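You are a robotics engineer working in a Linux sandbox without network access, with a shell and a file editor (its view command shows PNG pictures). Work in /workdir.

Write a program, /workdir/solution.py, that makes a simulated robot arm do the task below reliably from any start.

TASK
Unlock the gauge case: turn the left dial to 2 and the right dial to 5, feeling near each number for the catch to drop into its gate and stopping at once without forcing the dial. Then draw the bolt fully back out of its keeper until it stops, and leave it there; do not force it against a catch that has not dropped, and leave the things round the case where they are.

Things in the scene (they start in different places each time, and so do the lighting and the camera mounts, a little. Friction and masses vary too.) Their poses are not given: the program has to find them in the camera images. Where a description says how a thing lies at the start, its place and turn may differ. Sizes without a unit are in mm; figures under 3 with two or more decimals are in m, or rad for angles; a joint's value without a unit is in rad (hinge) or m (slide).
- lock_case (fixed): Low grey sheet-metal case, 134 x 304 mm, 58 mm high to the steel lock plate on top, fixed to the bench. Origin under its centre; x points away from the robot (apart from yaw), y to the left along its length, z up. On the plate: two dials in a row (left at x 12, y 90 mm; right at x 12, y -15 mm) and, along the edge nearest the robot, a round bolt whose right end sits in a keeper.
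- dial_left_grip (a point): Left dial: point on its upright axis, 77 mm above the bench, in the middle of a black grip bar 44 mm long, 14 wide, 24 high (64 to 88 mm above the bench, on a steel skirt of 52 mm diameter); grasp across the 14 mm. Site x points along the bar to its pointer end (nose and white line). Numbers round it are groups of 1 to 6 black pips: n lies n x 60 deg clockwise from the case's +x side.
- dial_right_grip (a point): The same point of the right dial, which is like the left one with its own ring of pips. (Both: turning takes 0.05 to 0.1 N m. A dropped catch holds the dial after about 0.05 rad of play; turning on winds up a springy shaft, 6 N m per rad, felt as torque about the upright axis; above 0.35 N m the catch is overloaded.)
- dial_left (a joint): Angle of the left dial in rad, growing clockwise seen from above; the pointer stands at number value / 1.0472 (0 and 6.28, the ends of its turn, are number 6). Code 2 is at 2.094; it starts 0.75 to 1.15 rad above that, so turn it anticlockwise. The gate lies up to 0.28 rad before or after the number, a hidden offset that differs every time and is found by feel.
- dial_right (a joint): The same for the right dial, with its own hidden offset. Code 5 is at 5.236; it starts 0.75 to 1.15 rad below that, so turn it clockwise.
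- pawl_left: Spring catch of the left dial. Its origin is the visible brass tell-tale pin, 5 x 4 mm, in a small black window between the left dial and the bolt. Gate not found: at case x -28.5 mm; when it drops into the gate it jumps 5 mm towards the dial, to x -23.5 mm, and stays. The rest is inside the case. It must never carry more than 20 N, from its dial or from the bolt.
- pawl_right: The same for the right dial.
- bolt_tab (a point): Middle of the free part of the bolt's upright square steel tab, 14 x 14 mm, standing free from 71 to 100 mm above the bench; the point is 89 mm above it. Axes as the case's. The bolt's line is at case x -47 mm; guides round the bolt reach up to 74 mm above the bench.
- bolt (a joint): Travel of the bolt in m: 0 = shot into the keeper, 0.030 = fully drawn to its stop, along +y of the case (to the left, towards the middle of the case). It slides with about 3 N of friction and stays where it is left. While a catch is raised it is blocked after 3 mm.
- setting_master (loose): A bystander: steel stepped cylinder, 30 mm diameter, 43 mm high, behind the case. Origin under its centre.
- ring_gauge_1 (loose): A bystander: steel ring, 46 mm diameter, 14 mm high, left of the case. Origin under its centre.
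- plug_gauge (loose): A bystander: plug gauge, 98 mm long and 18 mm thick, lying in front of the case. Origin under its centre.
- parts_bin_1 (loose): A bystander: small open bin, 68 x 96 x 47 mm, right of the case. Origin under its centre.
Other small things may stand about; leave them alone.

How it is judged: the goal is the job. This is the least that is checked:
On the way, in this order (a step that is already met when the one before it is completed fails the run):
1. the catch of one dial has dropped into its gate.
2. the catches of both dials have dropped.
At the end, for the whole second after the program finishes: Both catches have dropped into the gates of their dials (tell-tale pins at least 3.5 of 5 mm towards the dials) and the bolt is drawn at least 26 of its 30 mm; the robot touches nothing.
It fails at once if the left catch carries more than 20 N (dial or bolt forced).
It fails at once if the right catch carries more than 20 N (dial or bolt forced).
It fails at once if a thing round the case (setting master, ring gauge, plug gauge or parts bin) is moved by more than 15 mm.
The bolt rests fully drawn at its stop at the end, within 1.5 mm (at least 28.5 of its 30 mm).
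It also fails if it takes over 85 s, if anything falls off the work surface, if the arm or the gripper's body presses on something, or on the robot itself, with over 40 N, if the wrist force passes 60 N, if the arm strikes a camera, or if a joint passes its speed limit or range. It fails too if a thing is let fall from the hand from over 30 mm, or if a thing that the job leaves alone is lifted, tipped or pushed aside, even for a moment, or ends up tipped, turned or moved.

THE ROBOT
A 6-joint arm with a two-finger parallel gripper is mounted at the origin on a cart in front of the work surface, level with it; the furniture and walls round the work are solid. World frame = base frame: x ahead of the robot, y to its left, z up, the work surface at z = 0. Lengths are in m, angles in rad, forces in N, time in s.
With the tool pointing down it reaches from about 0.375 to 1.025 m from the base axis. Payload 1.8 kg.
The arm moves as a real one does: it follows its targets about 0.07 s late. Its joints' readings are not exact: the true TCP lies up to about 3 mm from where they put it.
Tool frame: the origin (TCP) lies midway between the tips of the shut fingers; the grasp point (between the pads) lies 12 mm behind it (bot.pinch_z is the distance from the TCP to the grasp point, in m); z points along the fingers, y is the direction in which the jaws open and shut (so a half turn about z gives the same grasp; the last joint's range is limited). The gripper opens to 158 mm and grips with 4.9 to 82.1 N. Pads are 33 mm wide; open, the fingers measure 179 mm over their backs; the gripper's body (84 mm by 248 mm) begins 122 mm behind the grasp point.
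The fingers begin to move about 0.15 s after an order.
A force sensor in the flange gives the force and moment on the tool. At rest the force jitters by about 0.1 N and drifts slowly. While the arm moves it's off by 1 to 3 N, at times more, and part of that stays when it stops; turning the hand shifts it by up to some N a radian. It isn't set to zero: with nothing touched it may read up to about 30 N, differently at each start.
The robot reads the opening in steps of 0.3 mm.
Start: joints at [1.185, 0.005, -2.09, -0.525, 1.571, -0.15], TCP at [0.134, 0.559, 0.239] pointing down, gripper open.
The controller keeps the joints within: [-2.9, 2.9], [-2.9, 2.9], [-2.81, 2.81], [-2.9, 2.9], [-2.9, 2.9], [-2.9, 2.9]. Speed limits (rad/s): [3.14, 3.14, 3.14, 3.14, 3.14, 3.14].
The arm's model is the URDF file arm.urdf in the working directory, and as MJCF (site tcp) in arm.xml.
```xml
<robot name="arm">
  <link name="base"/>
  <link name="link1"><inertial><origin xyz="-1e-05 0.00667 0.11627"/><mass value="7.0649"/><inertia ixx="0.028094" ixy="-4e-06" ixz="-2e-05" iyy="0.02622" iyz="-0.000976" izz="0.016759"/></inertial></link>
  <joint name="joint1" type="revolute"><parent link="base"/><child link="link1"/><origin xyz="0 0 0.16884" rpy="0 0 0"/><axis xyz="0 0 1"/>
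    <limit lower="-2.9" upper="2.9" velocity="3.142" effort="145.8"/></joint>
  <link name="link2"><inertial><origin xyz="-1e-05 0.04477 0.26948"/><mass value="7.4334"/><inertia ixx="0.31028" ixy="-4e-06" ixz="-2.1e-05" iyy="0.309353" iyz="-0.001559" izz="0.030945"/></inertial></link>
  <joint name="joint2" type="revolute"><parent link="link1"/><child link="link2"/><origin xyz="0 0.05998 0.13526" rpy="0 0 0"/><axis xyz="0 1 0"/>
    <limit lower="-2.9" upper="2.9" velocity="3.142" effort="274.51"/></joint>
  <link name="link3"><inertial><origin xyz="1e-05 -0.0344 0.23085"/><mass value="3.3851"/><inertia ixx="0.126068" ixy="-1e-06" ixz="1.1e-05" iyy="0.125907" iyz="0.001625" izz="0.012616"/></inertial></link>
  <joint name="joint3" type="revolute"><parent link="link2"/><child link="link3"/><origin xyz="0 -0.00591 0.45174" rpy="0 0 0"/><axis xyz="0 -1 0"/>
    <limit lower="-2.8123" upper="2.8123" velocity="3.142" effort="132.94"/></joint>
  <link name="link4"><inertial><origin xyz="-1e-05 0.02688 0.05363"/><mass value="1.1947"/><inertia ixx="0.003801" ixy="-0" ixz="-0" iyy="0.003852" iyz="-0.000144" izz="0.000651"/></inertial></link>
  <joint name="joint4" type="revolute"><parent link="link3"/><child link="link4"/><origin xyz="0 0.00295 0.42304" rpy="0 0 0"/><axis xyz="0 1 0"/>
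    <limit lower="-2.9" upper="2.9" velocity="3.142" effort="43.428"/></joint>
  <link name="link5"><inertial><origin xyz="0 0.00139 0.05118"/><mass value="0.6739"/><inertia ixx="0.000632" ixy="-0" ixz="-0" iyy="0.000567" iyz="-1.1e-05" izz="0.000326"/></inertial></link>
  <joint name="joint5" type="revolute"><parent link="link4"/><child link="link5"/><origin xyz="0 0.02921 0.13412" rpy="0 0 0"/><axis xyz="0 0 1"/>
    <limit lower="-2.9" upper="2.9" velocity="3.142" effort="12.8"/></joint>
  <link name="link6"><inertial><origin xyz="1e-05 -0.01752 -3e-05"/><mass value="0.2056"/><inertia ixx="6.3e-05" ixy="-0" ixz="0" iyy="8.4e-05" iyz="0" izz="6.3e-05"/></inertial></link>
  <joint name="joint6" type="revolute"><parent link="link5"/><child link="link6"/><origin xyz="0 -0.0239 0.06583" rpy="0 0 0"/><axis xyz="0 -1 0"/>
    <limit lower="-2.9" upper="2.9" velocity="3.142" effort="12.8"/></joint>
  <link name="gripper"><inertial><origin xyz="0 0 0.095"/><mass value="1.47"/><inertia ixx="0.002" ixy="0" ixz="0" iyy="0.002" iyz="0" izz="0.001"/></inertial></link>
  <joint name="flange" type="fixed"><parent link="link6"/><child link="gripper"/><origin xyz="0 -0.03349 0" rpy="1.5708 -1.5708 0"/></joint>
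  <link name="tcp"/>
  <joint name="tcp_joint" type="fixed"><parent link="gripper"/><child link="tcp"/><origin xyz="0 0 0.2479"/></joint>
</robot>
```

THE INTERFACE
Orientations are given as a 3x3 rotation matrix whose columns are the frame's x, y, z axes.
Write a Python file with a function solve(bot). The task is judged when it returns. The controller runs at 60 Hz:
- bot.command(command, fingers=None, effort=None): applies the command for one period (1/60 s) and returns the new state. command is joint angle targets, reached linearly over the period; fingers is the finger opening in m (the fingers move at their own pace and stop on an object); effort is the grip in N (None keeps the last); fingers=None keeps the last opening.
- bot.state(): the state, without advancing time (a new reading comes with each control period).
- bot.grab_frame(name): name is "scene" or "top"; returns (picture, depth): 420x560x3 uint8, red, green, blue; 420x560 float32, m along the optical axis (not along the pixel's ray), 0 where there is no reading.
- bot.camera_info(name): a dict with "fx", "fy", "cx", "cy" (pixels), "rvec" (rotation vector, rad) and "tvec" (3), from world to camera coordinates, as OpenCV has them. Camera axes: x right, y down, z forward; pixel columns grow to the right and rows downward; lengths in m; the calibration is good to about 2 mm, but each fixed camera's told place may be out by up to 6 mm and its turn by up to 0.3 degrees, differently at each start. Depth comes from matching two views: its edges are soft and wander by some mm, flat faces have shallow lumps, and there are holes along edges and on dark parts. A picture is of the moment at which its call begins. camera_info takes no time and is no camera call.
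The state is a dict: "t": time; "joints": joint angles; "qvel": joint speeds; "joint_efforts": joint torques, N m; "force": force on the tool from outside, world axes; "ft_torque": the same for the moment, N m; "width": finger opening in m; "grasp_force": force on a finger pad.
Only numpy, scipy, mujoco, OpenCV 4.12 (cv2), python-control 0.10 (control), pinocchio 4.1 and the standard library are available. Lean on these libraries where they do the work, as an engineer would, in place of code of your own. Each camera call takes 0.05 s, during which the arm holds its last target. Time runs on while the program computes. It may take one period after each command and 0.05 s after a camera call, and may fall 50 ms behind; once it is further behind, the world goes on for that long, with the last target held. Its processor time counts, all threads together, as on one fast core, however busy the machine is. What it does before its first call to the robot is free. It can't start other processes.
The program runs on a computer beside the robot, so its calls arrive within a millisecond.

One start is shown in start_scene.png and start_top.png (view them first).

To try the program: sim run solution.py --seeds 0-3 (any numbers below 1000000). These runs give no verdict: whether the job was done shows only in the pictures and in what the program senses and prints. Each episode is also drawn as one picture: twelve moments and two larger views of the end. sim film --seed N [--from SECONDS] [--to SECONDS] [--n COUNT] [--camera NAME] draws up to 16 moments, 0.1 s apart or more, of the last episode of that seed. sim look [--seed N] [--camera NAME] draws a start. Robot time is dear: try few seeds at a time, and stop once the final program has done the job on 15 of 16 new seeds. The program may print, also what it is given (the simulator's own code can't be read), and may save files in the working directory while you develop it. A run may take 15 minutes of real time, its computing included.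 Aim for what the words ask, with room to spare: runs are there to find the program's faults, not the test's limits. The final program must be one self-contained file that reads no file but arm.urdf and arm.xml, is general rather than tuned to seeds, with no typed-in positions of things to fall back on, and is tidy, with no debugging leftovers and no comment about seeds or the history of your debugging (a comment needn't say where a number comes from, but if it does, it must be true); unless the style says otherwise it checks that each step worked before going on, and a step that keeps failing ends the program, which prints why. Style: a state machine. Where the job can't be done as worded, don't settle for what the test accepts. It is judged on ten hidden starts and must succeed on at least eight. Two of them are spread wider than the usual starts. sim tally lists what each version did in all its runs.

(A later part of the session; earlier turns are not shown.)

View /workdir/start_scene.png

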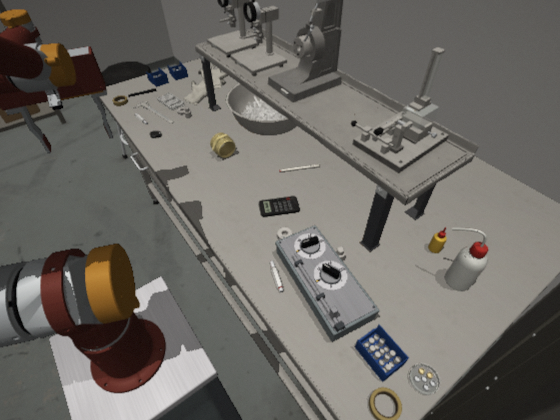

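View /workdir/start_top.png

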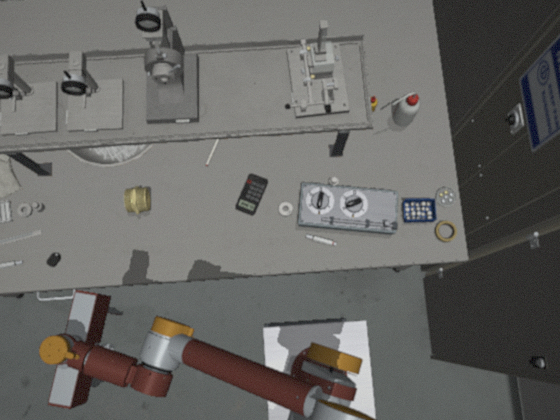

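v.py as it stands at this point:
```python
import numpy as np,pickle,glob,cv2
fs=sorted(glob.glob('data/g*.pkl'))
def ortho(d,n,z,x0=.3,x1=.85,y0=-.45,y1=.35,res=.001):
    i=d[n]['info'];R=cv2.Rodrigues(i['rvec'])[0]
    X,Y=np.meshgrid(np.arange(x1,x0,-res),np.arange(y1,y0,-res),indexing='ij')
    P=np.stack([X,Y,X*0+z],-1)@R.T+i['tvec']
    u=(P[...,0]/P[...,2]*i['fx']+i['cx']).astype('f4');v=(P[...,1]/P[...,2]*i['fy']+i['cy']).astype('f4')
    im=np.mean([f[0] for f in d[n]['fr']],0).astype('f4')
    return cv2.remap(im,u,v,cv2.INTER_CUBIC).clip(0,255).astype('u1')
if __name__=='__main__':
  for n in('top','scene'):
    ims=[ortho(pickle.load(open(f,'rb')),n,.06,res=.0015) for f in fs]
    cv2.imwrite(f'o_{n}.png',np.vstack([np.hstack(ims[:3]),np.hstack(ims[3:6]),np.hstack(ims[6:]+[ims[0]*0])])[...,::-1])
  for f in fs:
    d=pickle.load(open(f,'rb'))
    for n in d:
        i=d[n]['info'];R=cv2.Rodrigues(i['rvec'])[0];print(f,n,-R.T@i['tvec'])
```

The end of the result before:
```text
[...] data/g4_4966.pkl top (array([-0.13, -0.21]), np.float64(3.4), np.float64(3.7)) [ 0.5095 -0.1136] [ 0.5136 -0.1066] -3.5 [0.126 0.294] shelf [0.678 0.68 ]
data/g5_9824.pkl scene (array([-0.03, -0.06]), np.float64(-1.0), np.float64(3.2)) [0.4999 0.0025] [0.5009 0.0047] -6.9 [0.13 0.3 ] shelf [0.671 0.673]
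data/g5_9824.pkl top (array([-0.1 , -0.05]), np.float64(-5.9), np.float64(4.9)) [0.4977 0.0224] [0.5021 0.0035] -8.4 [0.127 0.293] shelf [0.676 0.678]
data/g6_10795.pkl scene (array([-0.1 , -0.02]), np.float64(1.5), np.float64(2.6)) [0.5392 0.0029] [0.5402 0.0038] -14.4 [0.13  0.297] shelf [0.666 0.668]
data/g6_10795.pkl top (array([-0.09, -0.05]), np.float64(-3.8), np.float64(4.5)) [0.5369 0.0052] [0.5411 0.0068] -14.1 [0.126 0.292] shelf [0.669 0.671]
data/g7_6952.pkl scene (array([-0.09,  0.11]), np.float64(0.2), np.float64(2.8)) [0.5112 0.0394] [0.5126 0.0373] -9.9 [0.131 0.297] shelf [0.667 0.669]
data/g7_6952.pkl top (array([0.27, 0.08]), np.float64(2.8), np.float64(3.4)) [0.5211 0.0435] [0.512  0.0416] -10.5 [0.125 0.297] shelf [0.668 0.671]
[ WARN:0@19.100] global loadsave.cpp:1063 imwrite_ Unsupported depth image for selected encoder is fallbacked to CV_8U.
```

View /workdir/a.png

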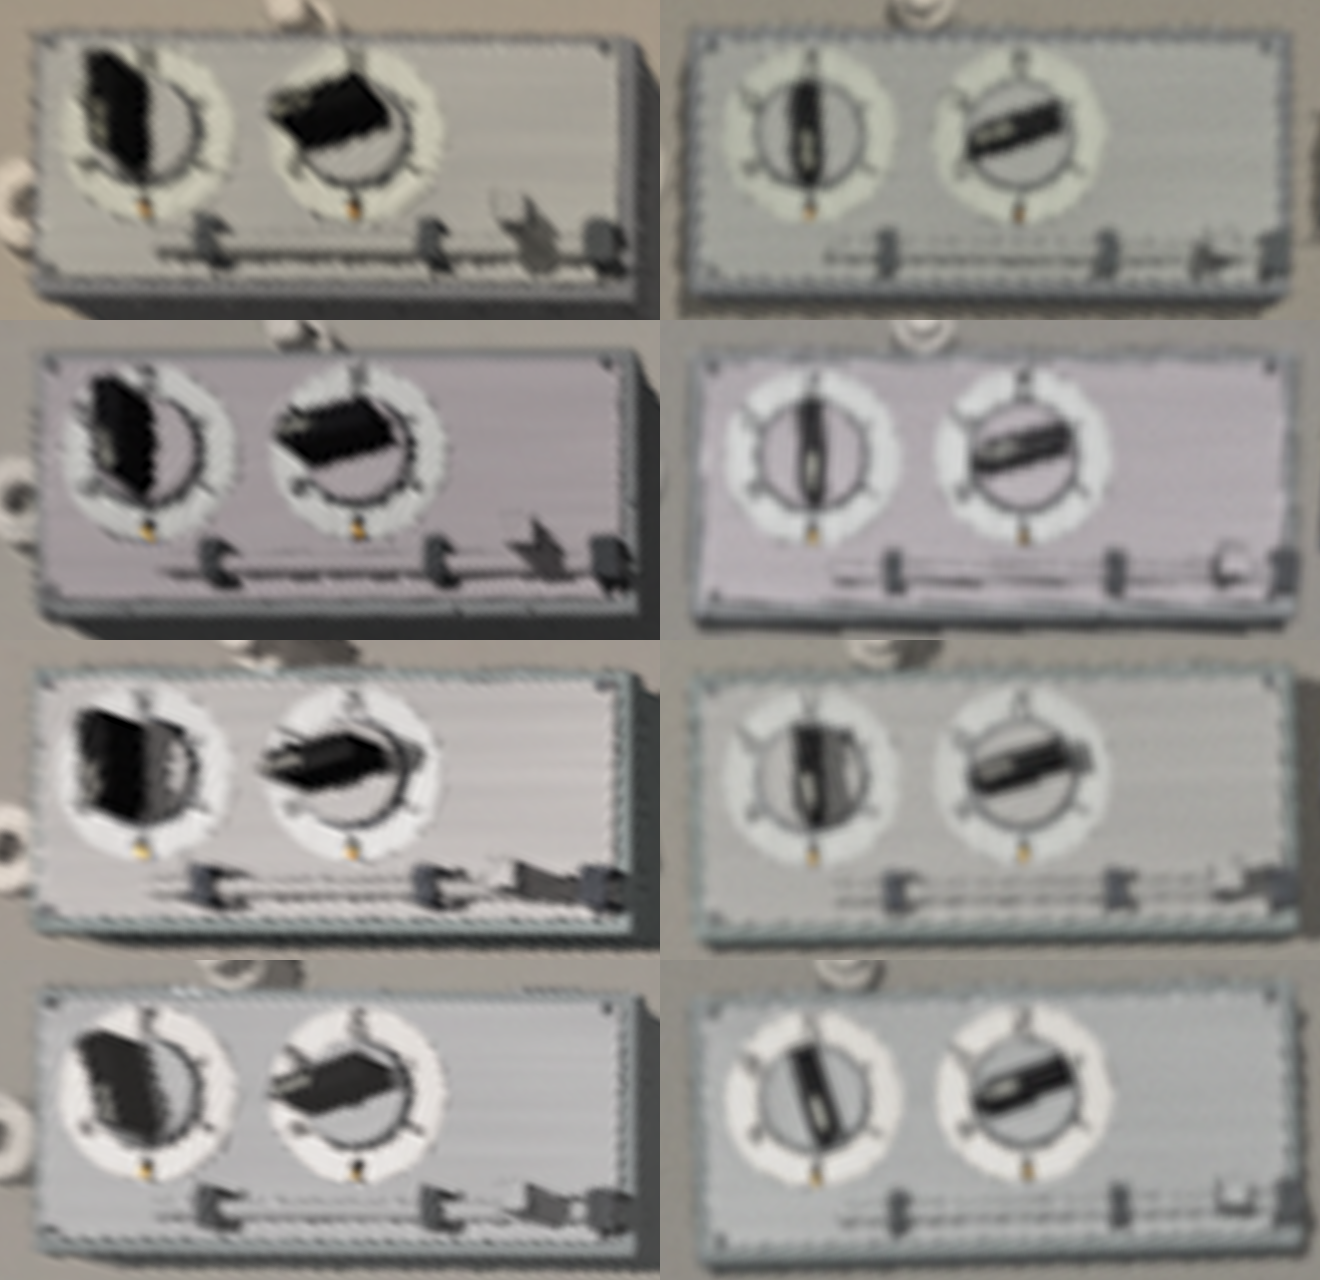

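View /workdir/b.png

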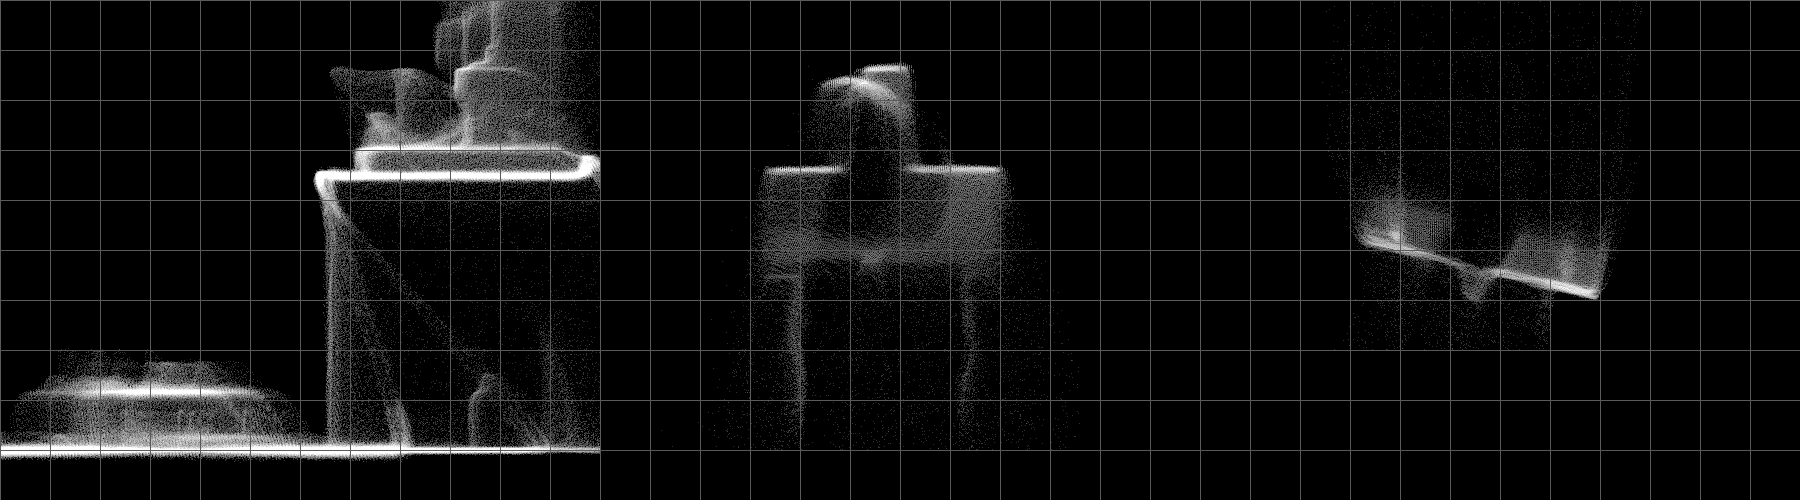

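```bash
cd /workdir; cat > p_head.py <<'E'
"""Unlock the gauge case: feel both dials into their gates, then draw the bolt.

The case is found in the two fixed cameras.  Each dial is gripped, turned towards its number and
then turned slowly until the wrist feels the catch take hold; the tell-tale pin confirms the drop.
Only then is the bolt drawn, with limited force, to its stop.  The hand's body is long enough to
reach the shelf behind the case, so the hand leans away from the shelf where it has to.
"""
from collections import deque
from dataclasses import dataclass
from enum import Enum, auto

import cv2
import mujoco
import numpy as np
from scipy.ndimage import gaussian_filter, gaussian_filter1d
from scipy.optimize import least_squares
from scipy.spatial.transform import Rotation

DT = 1 / 60
UP = np.array([0.0, 0.0, 1.0])

# The case, in its own frame (m, rad).
CASE_SIZE = np.array([0.134, 0.304])
PLATE_Z = 0.058
DIAL_X = 0.012
BAR_LENGTH, BAR_WIDTH = 0.044, 0.014
SKIRT_Z, BAR_TOP_Z = 0.064, 0.088
NUMBER_PITCH = np.pi / 3
START_OFFSET = 0.95
GATE_SPREAD = 0.28
PIN_X, PIN_Z, PIN_JUMP = -0.0285, 0.060, 0.005
BOLT_X, BOLT_TRAVEL = -0.047, 0.030
TAB_WIDTH, TAB_TOP_Z, GUIDE_TOP_Z = 0.014, 0.100, 0.074


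@dataclass
class Dial:
    """A dial and what is known of it. Angles grow clockwise from the case's +x side."""
    name: str
    y: float
    number: int
    sense: int
    angle: float = np.nan

    @property
    def code(self):
        return self.number * NUMBER_PITCH


class StepFailed(Exception):
    """A step did not work; the message says why."""


def rot(axis, angle):
    return Rotation.from_euler(axis, angle).as_matrix()


E
cat > p_vis.py <<'E'
# ---------------------------------------------------------------------------------- vision

@dataclass
class CasePose:
    origin: np.ndarray
    yaw: float

    def to_world(self, points):
        return np.asarray(points) @ rot("z", self.yaw).T + self.origin

    def to_case(self, points):
        return (np.asarray(points) - self.origin) @ rot("z", self.yaw)


class Camera:
    """A fixed camera. It keeps its own estimate of the case, in which its mounting error cancels."""

    def __init__(self, bot, name, weight):
        self.bot, self.name, self.weight = bot, name, weight
        info = bot.camera_info(name)
        self.focal = np.array([info["fx"], info["fy"]])
        self.centre = np.array([info["cx"], info["cy"]])
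        self.rotation = Rotation.from_rotvec(np.ravel(info["rvec"])).as_matrix()
        self.position = -self.rotation.T @ np.ravel(info["tvec"])
        self.picture = self.depth = self.case = None

    def capture(self, count=5):
        """Average a few frames; keep depth only where most of them have a reading."""
        pictures, depths = zip(*(self.bot.grab_frame(self.name) for _ in range(count)))
        self.picture = np.mean(pictures, axis=0, dtype=np.float32)
        readings = np.count_nonzero(depths, axis=0)
        self.depth = np.sum(depths, axis=0) / np.maximum(readings, 1) * (readings > count / 2)

    def cloud(self):
        rows, columns = np.nonzero(self.depth)
        rays = np.c_[(np.c_[columns, rows] - self.centre) / self.focal, np.ones(len(rows))]
        return (rays * self.depth[rows, columns, None]) @ self.rotation + self.position

    def sample(self, case_points):
        """Colours seen at a grid of points of the case's frame."""
        seen = (self.case.to_world(case_points) - self.position) @ self.rotation.T
        pixels = (seen[..., :2] / seen[..., 2:] * self.focal + self.centre).astype(np.float32)
        return cv2.remap(self.picture, pixels, None, cv2.INTER_CUBIC)

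    def level(self):
        """Correct the camera's tilt and height so that the bench comes out at z = 0."""
        points = self.cloud()[::5]
        x, y, z = points.T
        bench = points[(abs(z) < 0.02) & (x > 0.3) & (np.hypot(x, y) < 0.9)]
        if len(bench) < 500:
            raise StepFailed(f"the {self.name} camera does not see the bench")
        terms = np.c_[bench[:, :2], np.ones(len(bench))]
        plane = least_squares(lambda c: terms @ c - bench[:, 2], np.zeros(3), lambda c: terms,
                              loss="cauchy", f_scale=0.003).x
        self.rotation = self.rotation @ Rotation.from_rotvec([plane[1], -plane[0], 0]).as_matrix()
        self.position = self.position - UP * (plane @ [*self.position[:2], 1])

    def find_case(self, dials):
        """Match the case's outline in the depth picture, then refine with the two brass pins."""
        cell, size = 0.004, 300
        corner = np.array([0.0, -size * cell / 2])
        points = self.cloud()
        top = points[(points[:, 2] > PLATE_Z - 0.012) & (points[:, 2] < TAB_TOP_Z + 0.01)]
        cells = np.rint((top[:, :2] - corner) / cell).astype(int)
        cells = cells[((cells >= 0) & (cells < size)).all(axis=1)]
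        grid = np.zeros((size, size), np.float32)
        grid[cells[:, 0], cells[:, 1]] = 1
        grid = cv2.morphologyEx(grid, cv2.MORPH_CLOSE, np.ones((3, 3)))

        offsets = np.moveaxis(np.mgrid[-48:49, -48:49], 0, -1) * cell
        matches = []
        for yaw in np.radians(np.arange(-60, 61, 2)):
            outside = (abs(offsets @ rot("z", yaw)[:2, :2]) - CASE_SIZE / 2).max(axis=-1)
            inner, rim = outside < -0.002, (outside >= -0.002) & (outside < 0.015)
            kernel = inner / inner.sum() - 0.5 * rim / rim.sum()
            _, score, _, (column, row) = cv2.minMaxLoc(cv2.filter2D(grid, -1, kernel))
            matches.append((score, yaw, row, column))
        score, yaw, row, column = max(matches)
        if score < 0.65:
            raise StepFailed(f"the {self.name} camera does not see the case")
        self.case = CasePose(np.append(corner + cell * np.array([row, column]), 0), yaw)

        left, right = self.case.to_world([self.find_pin(dial, 0.013) for dial in dials])
        span = left - right
        if abs(np.linalg.norm(span) - (dials[0].y - dials[1].y)) > 0.005:
            raise StepFailed(f"the pins seen by the {self.name} camera do not fit the case")
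        yaw = np.arctan2(-span[0], span[1])
        middle = [PIN_X, (dials[0].y + dials[1].y) / 2, PIN_Z]
        self.case = CasePose((left + right) / 2 - rot("z", yaw) @ middle, yaw)

    def find_pin(self, dial, reach):
        """Centre of the brass spot within `reach` of a dial's raised pin, in the case's frame."""
        steps = np.arange(-reach, reach, 0.0005)
        points = np.stack(np.meshgrid(PIN_X + steps, dial.y + steps, [PIN_Z]), axis=-1)[:, :, 0]
        red, _, blue = np.moveaxis(self.sample(points), -1, 0)
        brass = gaussian_filter(red - blue, 2)
        brass -= np.median(brass)
        if brass.max() < 10:
            raise StepFailed(f"the {self.name} camera does not see the {dial.name} pin")
        weights = np.maximum(brass - 0.5 * brass.max(), 0)
        return np.tensordot(weights, points, 2) / weights.sum()

    def find_bar(self, dial):
        """Angle of a dial: the turn at which the bar's outline covers the darkest patch."""
        outline = np.stack(np.meshgrid(np.linspace(-0.5, 0.5, 23) * BAR_LENGTH,
                                       np.linspace(-0.5, 0.5, 8) * BAR_WIDTH, [0]), axis=-1)[:, :, 0]
        angles = dial.code - dial.sense * START_OFFSET + np.arange(-0.5, 0.5, 0.02)
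        turned = np.concatenate([outline @ rot("z", angle) for angle in angles])
        shifts = np.arange(-0.003, 0.0031, 0.001)
        brightness = np.min([
            np.log(self.sample(turned + [DIAL_X + dx, dial.y + dy, BAR_TOP_Z - 0.008]).clip(20))
            .reshape(len(angles), -1).mean(axis=1) for dx in shifts for dy in shifts], axis=0)
        return angles[gaussian_filter1d(brightness, 2).argmin()]

    def find_tab(self):
        """Case y of the bolt's tab, the only thing on the bolt's line that tops the guides."""
        points = self.case.to_case(self.cloud())
        x, y, z = points.T
        line = points[(abs(x - BOLT_X) < 0.015) & (abs(y) < CASE_SIZE[1] / 2) & (z < TAB_TOP_Z + 0.02)]
        if len(line) == 0 or line[:, 2].max() < GUIDE_TOP_Z + 0.008:
            raise StepFailed(f"the {self.name} camera does not see the bolt's tab")
        _, peak_y, peak_z = line[line[:, 2].argmax()]
        tab = line[abs(line[:, 1] - peak_y) < TAB_WIDTH]
        return np.average(tab[:, 1], weights=np.maximum(tab[:, 2] - peak_z + 0.012, 0))

    def find_shelf(self):
        """Distance along world x from the case's origin to the nearest tall thing behind it."""
        x, y, z = (self.cloud() - self.case.origin).T
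        tall = np.sort(x[(x > 0) & (abs(y) < 0.3) & (z > 0.17) & (z < 0.5)])
        return tall[20] if len(tall) > 20 else 1.0


E
cat > t_vis.py <<'E'
exec(open('p_head.py').read()+open('p_vis.py').read())
import pickle,glob,time
np.set_printoptions(precision=4,suppress=True)
class B:
    def __init__(s,d): s.d=d;s.k=0
    def camera_info(s,n): return s.d[n]['info']
    def grab_frame(s,n): s.k+=1;return s.d[n]['fr'][s.k%6]
ims=[]
for f in sorted(glob.glob('data/g*.pkl')):
    b=B(pickle.load(open(f,'rb')));dials=[Dial('left',.09,2,-1),Dial('right',-.015,5,1)]
    for n in('scene','top'):
        t=time.process_time();c=Camera(b,n,1);c.capture();c.level();c.find_case(dials)
        pins=[c.find_pin(d,.011) for d in dials];A=[c.find_bar(d) for d in dials]
        print(f[5:7],n.ljust(5),c.case.origin,round(np.degrees(c.case.yaw),2),'span %.1f'%((pins[0]-pins[1])[1]*1e3),'bars',np.array([a-d.code for a,d in zip(A,dials)]),'tab %.1f shelf %.4f'%(c.find_tab()*1e3,c.find_shelf()+c.case.origin[0]),'%.2fs'%(time.process_time()-t))
    g=np.stack(np.meshgrid(np.arange(.07,-.07,-.0005),np.arange(.155,-.155,-.0005),[.08],indexing='ij'),-1)[:,:,0]
    im=c.sample(g).clip(0,255).astype('u1').copy()
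    for a,d in zip(A,dials):
        p=np.array([[1,1],[1,-1],[-1,-1],[-1,1]])*[.022,.007]@rot('z',a)[:2,:2]+[.012,d.y]
        cv2.polylines(im,[np.int32(np.c_[(.155-p[:,1])/.0005,(.07-p[:,0])/.0005])],True,(255,0,0))
    cv2.circle(im,(int((.155-c.find_tab())/.0005),int(.117/.0005)),10,(255,0,0))
    ims.append(im)
cv2.imwrite('a.png',np.hstack([np.vstack(ims[:4]),np.vstack(ims[4:8])])[...,::-1])
E
python3 t_vis.py
```

View /workdir/a.png

```text
g0 scene [0.4647 0.1905 0.    ] 15.59 span 104.5 bars [ 0.73 -1.03] tab -114.9 shelf 0.6698 3.00s
g0 top   [ 0.4606  0.1952 -0.    ] 15.42 span 105.4 bars [ 1.01 -0.87] tab -116.1 shelf 0.6676 5.00s
g1 scene [ 0.5428  0.0464 -0.    ] 3.49 span 105.3 bars [ 0.75 -0.91] tab -113.3 shelf 0.6662 1.94s
g1 top   [ 0.5461  0.0433 -0.    ] 2.68 span 105.1 bars [ 1.01 -0.81] tab -116.8 shelf 0.6758 1.57s
g2 scene [ 0.496   0.0476 -0.    ] -14.08 span 104.9 bars [ 0.73 -0.79] tab -115.6 shelf 0.6640 2.89s
g2 top   [0.5014 0.0441 0.    ] -14.02 span 105.4 bars [ 0.99 -0.85] tab -115.1 shelf 0.6744 1.70s
g3 scene [ 0.4917 -0.0347  0.    ] -17.17 span 105.2 bars [ 0.51 -0.87] tab -115.4 shelf 0.6685 2.08s
g3 top   [ 0.4983 -0.0306 -0.    ] -16.48 span 106.4 bars [ 0.79 -0.91] tab -115.0 shelf 0.6779 1.52s
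g4 scene [ 0.5078 -0.1095 -0.    ] -3.89 span 104.9 bars [ 0.75 -0.97] tab -114.1 shelf 0.6677 2.13s
g4 top   [ 0.5082 -0.1064 -0.    ] -4.31 span 104.9 bars [ 0.93 -0.85] tab -117.9 shelf 0.6735 2.20s
g5 scene [ 0.5031  0.0048 -0.    ] -7.26 span 105.9 bars [ 0.71 -1.11] tab -115.0 shelf 0.6715 1.84s
g5 top   [0.5017 0.0029 0.    ] -7.83 span 104.8 bars [ 0.95 -0.99] tab -116.7 shelf 0.6749 1.62s
g6 scene [0.5427 0.0052 0.    ] -13.66 span 104.7 bars [ 0.91 -0.97] tab -114.9 shelf 0.6654 1.88s
g6 top   [ 0.5392  0.004  -0.    ] -14.69 span 104.4 bars [ 1.13 -0.91] tab -114.6 shelf 0.6663 2.58s
g7 scene [0.5138 0.038  0.    ] -9.34 span 104.4 bars [ 0.51 -1.19] tab -114.2 shelf 0.6666 1.80s
g7 top   [0.5099 0.04   0.    ] -9.38 span 104.9 bars [ 0.75 -1.09] tab -115.4 shelf 0.6655 1.67s
```

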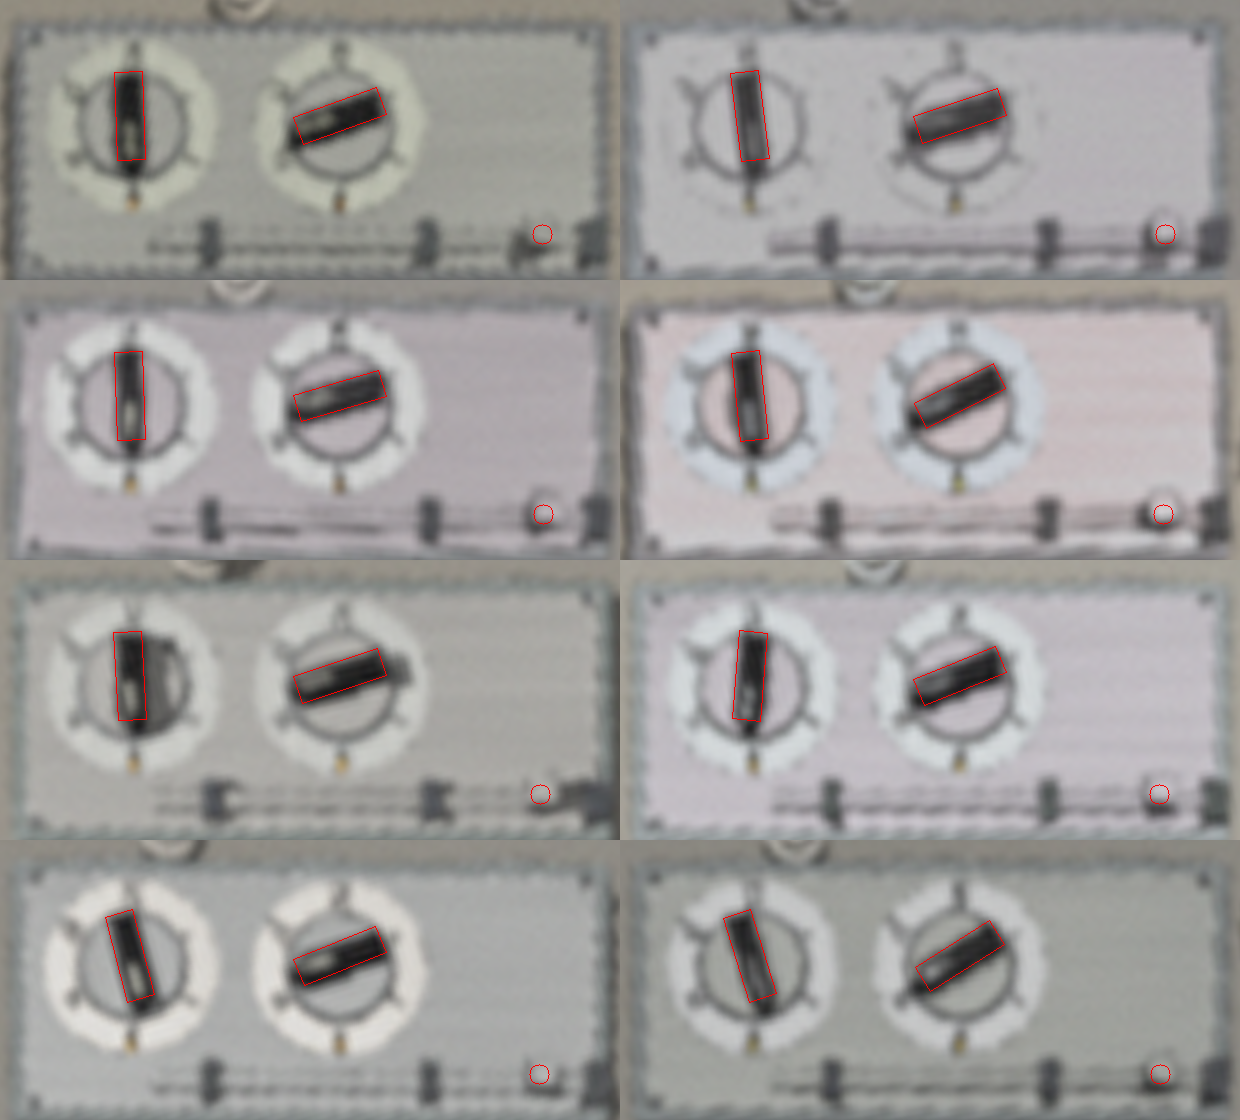

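```bash
cd /workdir; cat > p_arm0.py <<'E'
class Arm:
    def __init__(self, bot):
        self.bot = bot
        self.model = mujoco.MjModel.from_xml_path("arm.xml")
        self.data = mujoco.MjData(self.model)
        self.state = bot.state()
        self.joints = self.state["joints"].copy()
        self.position, self.rotation = self.forward(self.joints)
    def forward(self, joints):
        self.data.qpos[:] = joints
        mujoco.mj_kinematics(self.model, self.data)
        return self.data.site_xpos[0].copy(), self.data.site_xmat[0].reshape(3, 3).copy()
    def inverse(self, position, rotation, joints):
        jacobian = np.zeros((6, 6))
        for _ in range(30):
            p, r = self.forward(joints)
            error = np.r_[position - p, cv2.Rodrigues(rotation @ r.T)[0].ravel()]
            if abs(error).max() < 1e-6: return joints
            mujoco.mj_comPos(self.model, self.data)
            mujoco.mj_jacSite(self.model, self.data, jacobian[:3], jacobian[3:], 0)
            step = np.linalg.solve(jacobian, error)
            joints = joints + step / max(1, abs(step).max() / 0.3)
        raise StepFailed('ik')
    def step(self,p,R,tag='',**k):
        self.joints=self.inverse(p,R,self.joints);self.position,self.rotation=p,R
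        s=self.state=self.bot.command(self.joints,**k)
        pm,Rm=self.forward(s['joints'])
        LOG.append(dict(s,tag=tag,cmd=self.joints,p=p,R=R,pm=pm,Rm=Rm))
    def wait(self,T,tag='',**k):
        for _ in range(int(T*60)): self.step(self.position,self.rotation,tag,**k)
    def move(self,p,R,T,tag='',**k):
        p0,R0=self.position,self.rotation;w=Rotation.from_matrix(R@R0.T).as_rotvec()
        for s in np.linspace(0,1,int(T*60)):
            s=s**3*(10-15*s+6*s*s);self.step(p0+s*(p-p0),cv2.Rodrigues(w*s)[0]@R0,tag,**k)
LOG=[]
E
cat > e1_tail.py <<'E'
import pickle
def solve(bot):
    cv2.setNumThreads(1)
    dials=[Dial('left',.09,2,-1),Dial('right',-.015,5,1)]
    cams=[Camera(bot,'scene',2),Camera(bot,'top',1)]
    for c in cams: c.capture();c.level();c.find_case(dials);print(bot.state()['t'])
    case=CasePose(np.average([c.case.origin for c in cams],0,[2,1]),np.mean([c.case.yaw for c in cams]))
    d=dials[0];a=cams[1].find_bar(d);arm=Arm(bot);print(arm.rotation,case,a)
    c=case.to_world([DIAL_X,d.y,0]);F=np.diag([1,-1,-1.])
    h=case.yaw-a+np.pi
    if (rot('z',h)[:,0]@arm.rotation[:,0])<0 and 0: h+=np.pi
    G=lambda h,r=0: rot('z',h)@rot('x',r)@F
    try:
        arm.move(np.array([.42,.42,.22]),arm.rotation,1.5,'m',fingers=0.0,effort=20)
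        print(arm.joints)
        if arm.rotation[0,0]<0: h+=np.pi
        arm.move(c+UP*.12,G(h),2.5,'m');arm.wait(1,'rest');print(arm.joints)
        for r in (0,.35):
            arm.move(c+UP*.12,G(h,r),1,'lean');arm.wait(.5,'rest')
            for s in np.arange(0,.4,.4/60): arm.step(c+UP*.12,G(h+s,r),'fast')
            for s in np.arange(.4,.7,.1/60): arm.step(c+UP*.12,G(h+s,r),'slow')
            arm.wait(.5,'rest');arm.move(c+UP*.12,G(h),1.2,'m')
        arm.move(c+UP*.097,G(h),.8,'m');arm.wait(.5,'rest');f0=arm.state['force']
        while arm.state['force'][2]-f0[2]<6 and arm.position[2]>.078: arm.step(arm.position-UP*.005*DT,arm.rotation,'touch')
        arm.wait(.6,'hold');print('touch',arm.position,LOG[-1]['pm'])
        arm.move(c+UP*.1,G(h),.6,'m');arm.wait(1,'open',fingers=.04)
        arm.move(c+UP*.073,G(h),1.2,'down');arm.wait(.5,'rest');f0=arm.state['force']
        arm.wait(1.5,'close',fingers=0,effort=5)
        for k in range(150):
            f=arm.state['force']-f0;j=arm.rotation[:,1];arm.step(arm.position+j*(j@f)*.0004*DT,arm.rotation,'centre')
        arm.wait(.7,'firm',effort=20);c=arm.position
        for s in np.arange(0,.3,.15/60):
            f=arm.state['force']-f0;c=c+f*[1,1,0]*.0002*DT;arm.step(c,G(h+s),'turn')
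        arm.wait(.5,'rest');arm.wait(1,'open',fingers=.04);arm.move(c+UP*.05,arm.rotation,1,'up')
    finally: pickle.dump(LOG,open('log.pkl','wb'))
E
cat p_head.py p_vis.py p_arm0.py e1_tail.py > e1.py; sim run e1.py --seeds 1
cat > pl.py <<'E'
import pickle,sys,numpy as np,cv2
try:
    import matplotlib; matplotlib.use('Agg'); import matplotlib.pyplot as plt
except Exception as e: print(e)
E
python3 pl.py
```

```text
seed 1: ran (39.72 s, 2.05 s of it while the program computed)
  peaks (forces smoothed over 0.04 s; joint_speed as a share of its limit): {'wrist_N': 12.75, 'joint_speed': 0.44}
  printed:
    1.375
    2.4667
    [[ 0.23259822  0.97255361 -0.00612783]
     [ 0.97244184 -0.23266569 -0.01495169]
     [-0.01596706 -0.00248123 -0.99986944]] CasePose(origin=array([ 4.63717509e-01,  1.92047243e-01, -1.78147518e-09]), yaw=np.float64(0.27043229559720827)) 3.1043951023931955
    [ 0.64400841  0.07761149 -2.05805081 -0.55098397  1.56251228 -0.69193544]
    [ 0.39575989  0.12584061 -2.32839138 -0.88343529  1.57079265  0.08812329]
    touch [0.45123805 0.28198201 0.08666666] [0.45129186 0.282139   0.08728468]
seed 1 drawn, picture: /workdir/pics/film_9_1.png
1 run
```

```bash
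cd /workdir; cat > pl.py <<'E'
import pickle,sys,numpy as np,cv2
import matplotlib; matplotlib.use('Agg'); import matplotlib.pyplot as plt
L=pickle.load(open(sys.argv[1],'rb'))
if len(sys.argv)>2: L=[l for l in L if float(sys.argv[2])<l['t']<float(sys.argv[3])]
g=lambda k:np.array([l[k] for l in L]);t=g('t')
f,ax=plt.subplots(7,figsize=(19,14),sharex=True)
ax[0].plot(t,g('force')-g('force')[0]);ax[1].plot(t,(g('ft_torque')-g('ft_torque')[0])[:,:2]);ax[2].plot(t,(g('ft_torque')-g('ft_torque')[0])[:,2])
ax[3].plot(t,(g('pm')-g('p'))*1e3);ax[3].set_ylim(-2,2)
ax[4].plot(t,g('width')*1e3,t,g('grasp_force'));ax[4].set_ylim(0,50)
ax[5].plot(t,g('joint_efforts')[:,5]);ax[6].plot(t,g('joints')-g('cmd'));ax[6].set_ylim(-.02,.02)
for a in ax:a.grid()
for i,l in enumerate(L):
    if i==0 or l['tag']!=L[i-1]['tag']:
        ax[0].text(l['t'],ax[0].get_ylim()[1],l['tag'],rotation=60)
        for a in ax:a.axvline(l['t'],c='k',lw=.4)
plt.tight_layout();plt.savefig('a.png')
E
python3 pl.py log.pkl
```

View /workdir/a.png

View /workdir/pics/film_9_1.png

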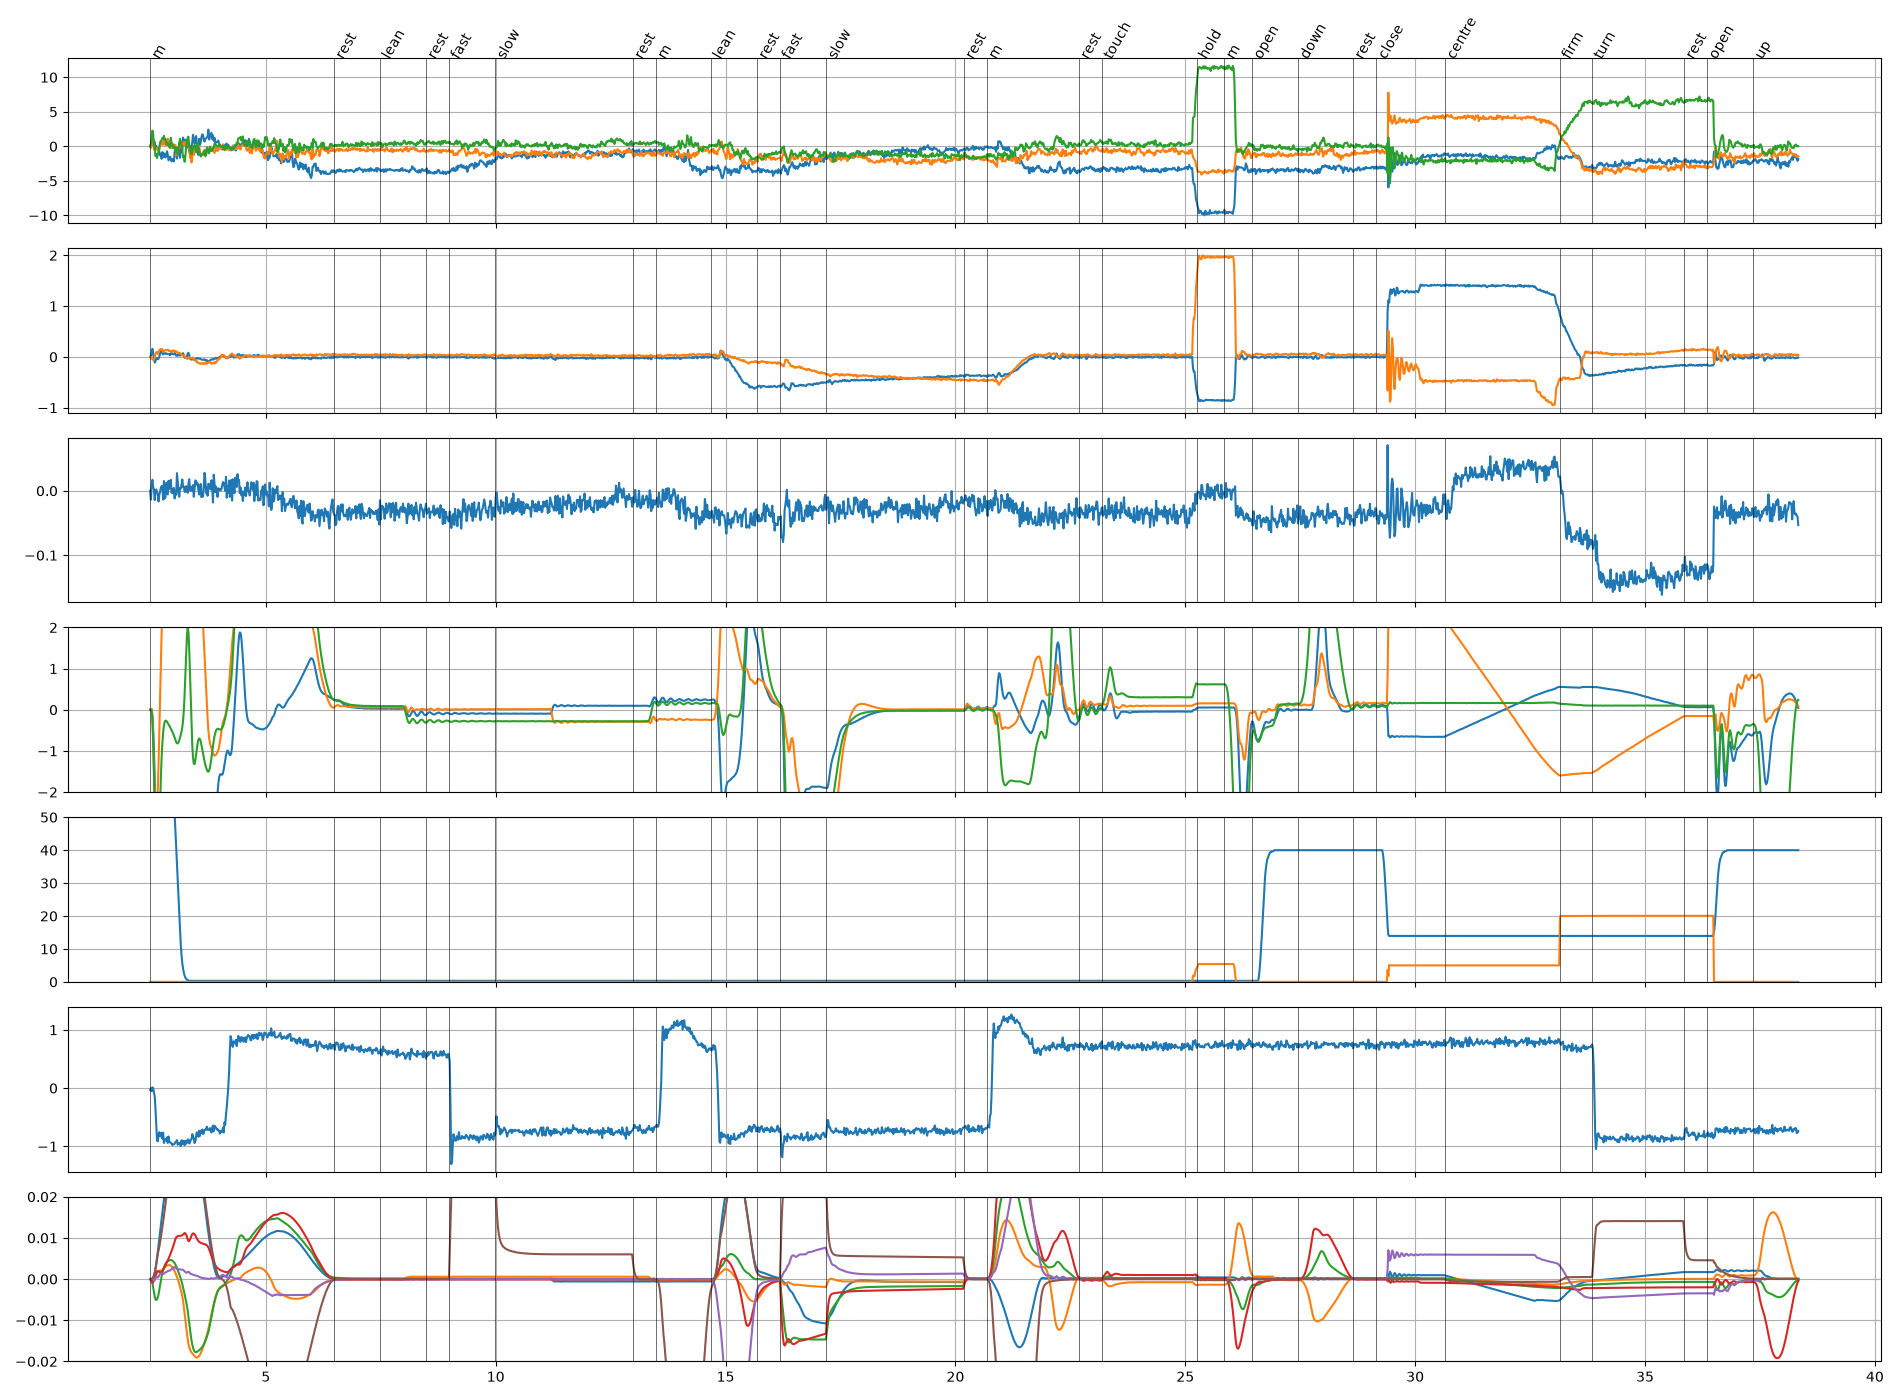

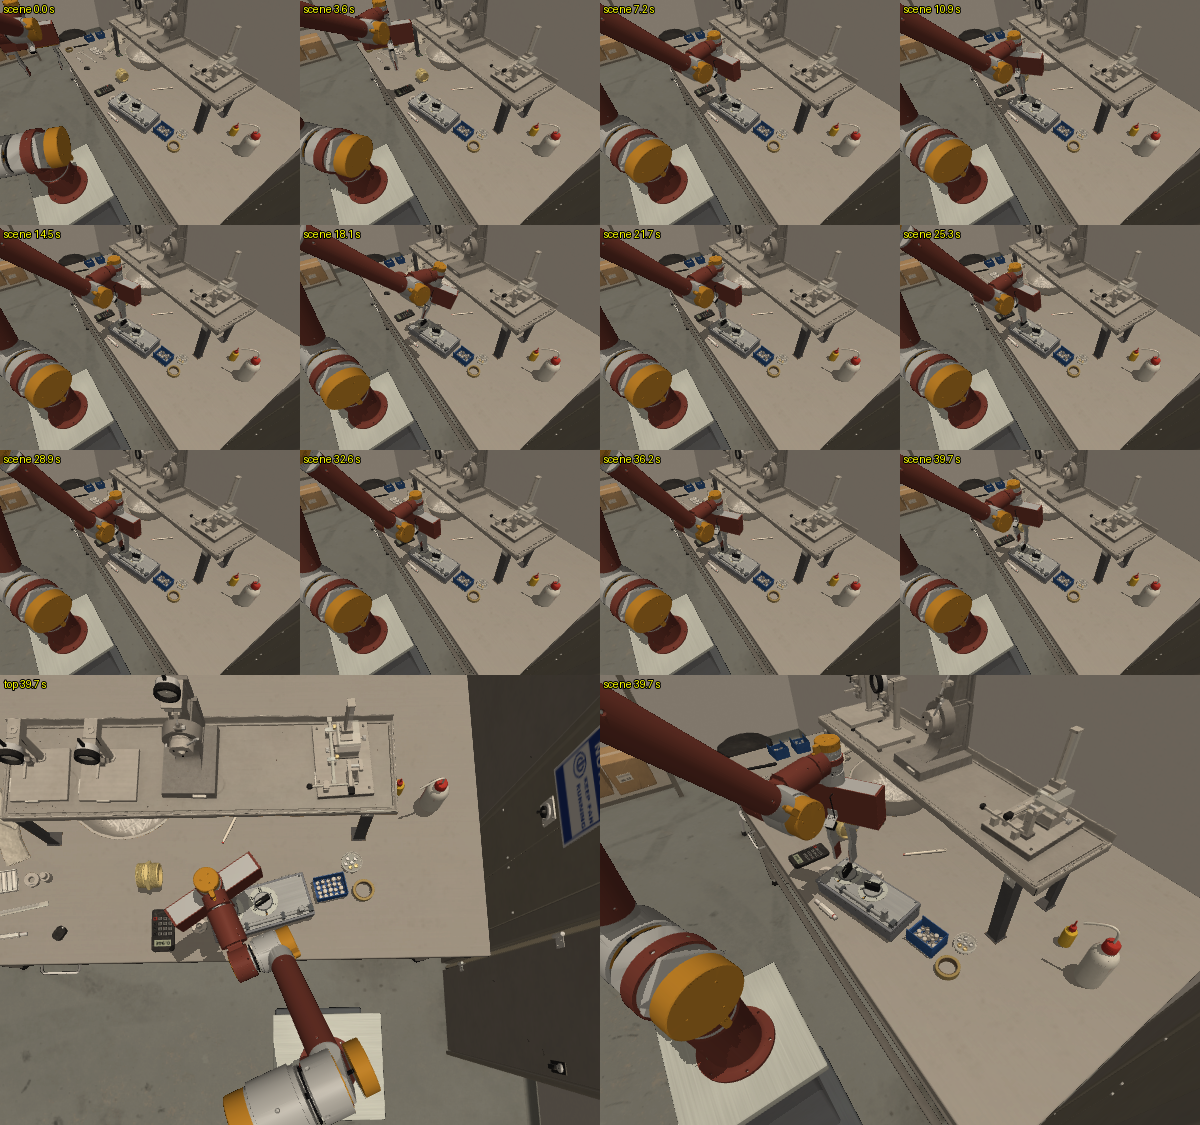

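```bash
cd /workdir; cat > an.py <<'E'
import pickle,numpy as np
import matplotlib; matplotlib.use('Agg'); import matplotlib.pyplot as plt
L=pickle.load(open('log.pkl','rb'));g=lambda k:np.array([l[k] for l in L]);t=g('t');R=g('Rm')
F=g('force');M=g('ft_torque')
Mg=np.cross(R[:,:,2]*.095,[0,0,-1.47*9.81])
Ft=np.einsum('nji,nj->ni',R,F);Mt=np.einsum('nji,nj->ni',R,M)
f,ax=plt.subplots(5,figsize=(18,12),sharex=True)
ax[0].plot(t,Ft-Ft[300]);ax[0].set_ylim(-6,6);ax[1].plot(t,Mt-Mt[300]);ax[1].set_ylim(-.7,.7)
k=np.searchsorted(t,16.1);dF=np.einsum('nij,nj->ni',R,Ft-Ft[k]);dM=np.einsum('nij,nj->ni',R,Mt-Mt[k])
Mc=dM+np.cross(-R[:,:,2]*.24,dF)
ax[2].plot(t,Mc[:,2],t,-(Mt-Mt[k])[:,2]);ax[2].set_ylim(-.3,.3)
ax[3].plot(t,F);ax[4].plot(t,g('joint_efforts')[:,:5]-g('joint_efforts')[300,:5])
for a in ax:a.grid()
plt.tight_layout();plt.savefig('a.png')
m=(t>25.4)&(t<25.9);m0=(t>24.4)&(t<25);dF=F[m].mean(0)-F[m0].mean(0);dM=M[m].mean(0)-M[m0].mean(0);print(dF,dM)
m=(t>31)&(t<32);m0=(t>28.7)&(t<29.1);dF=F[m].mean(0)-F[m0].mean(0);dM=M[m].mean(0)-M[m0].mean(0);print(dF,dM)
E
python3 an.py
```

View /workdir/a.png

```text
[-6.21576885 -2.99235688 11.11607915] [-0.84821165  1.9265007   0.03349866]
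[ 1.74568687  5.07875458 -2.08798959] [ 1.40332366 -0.51219592  0.06323043]
```

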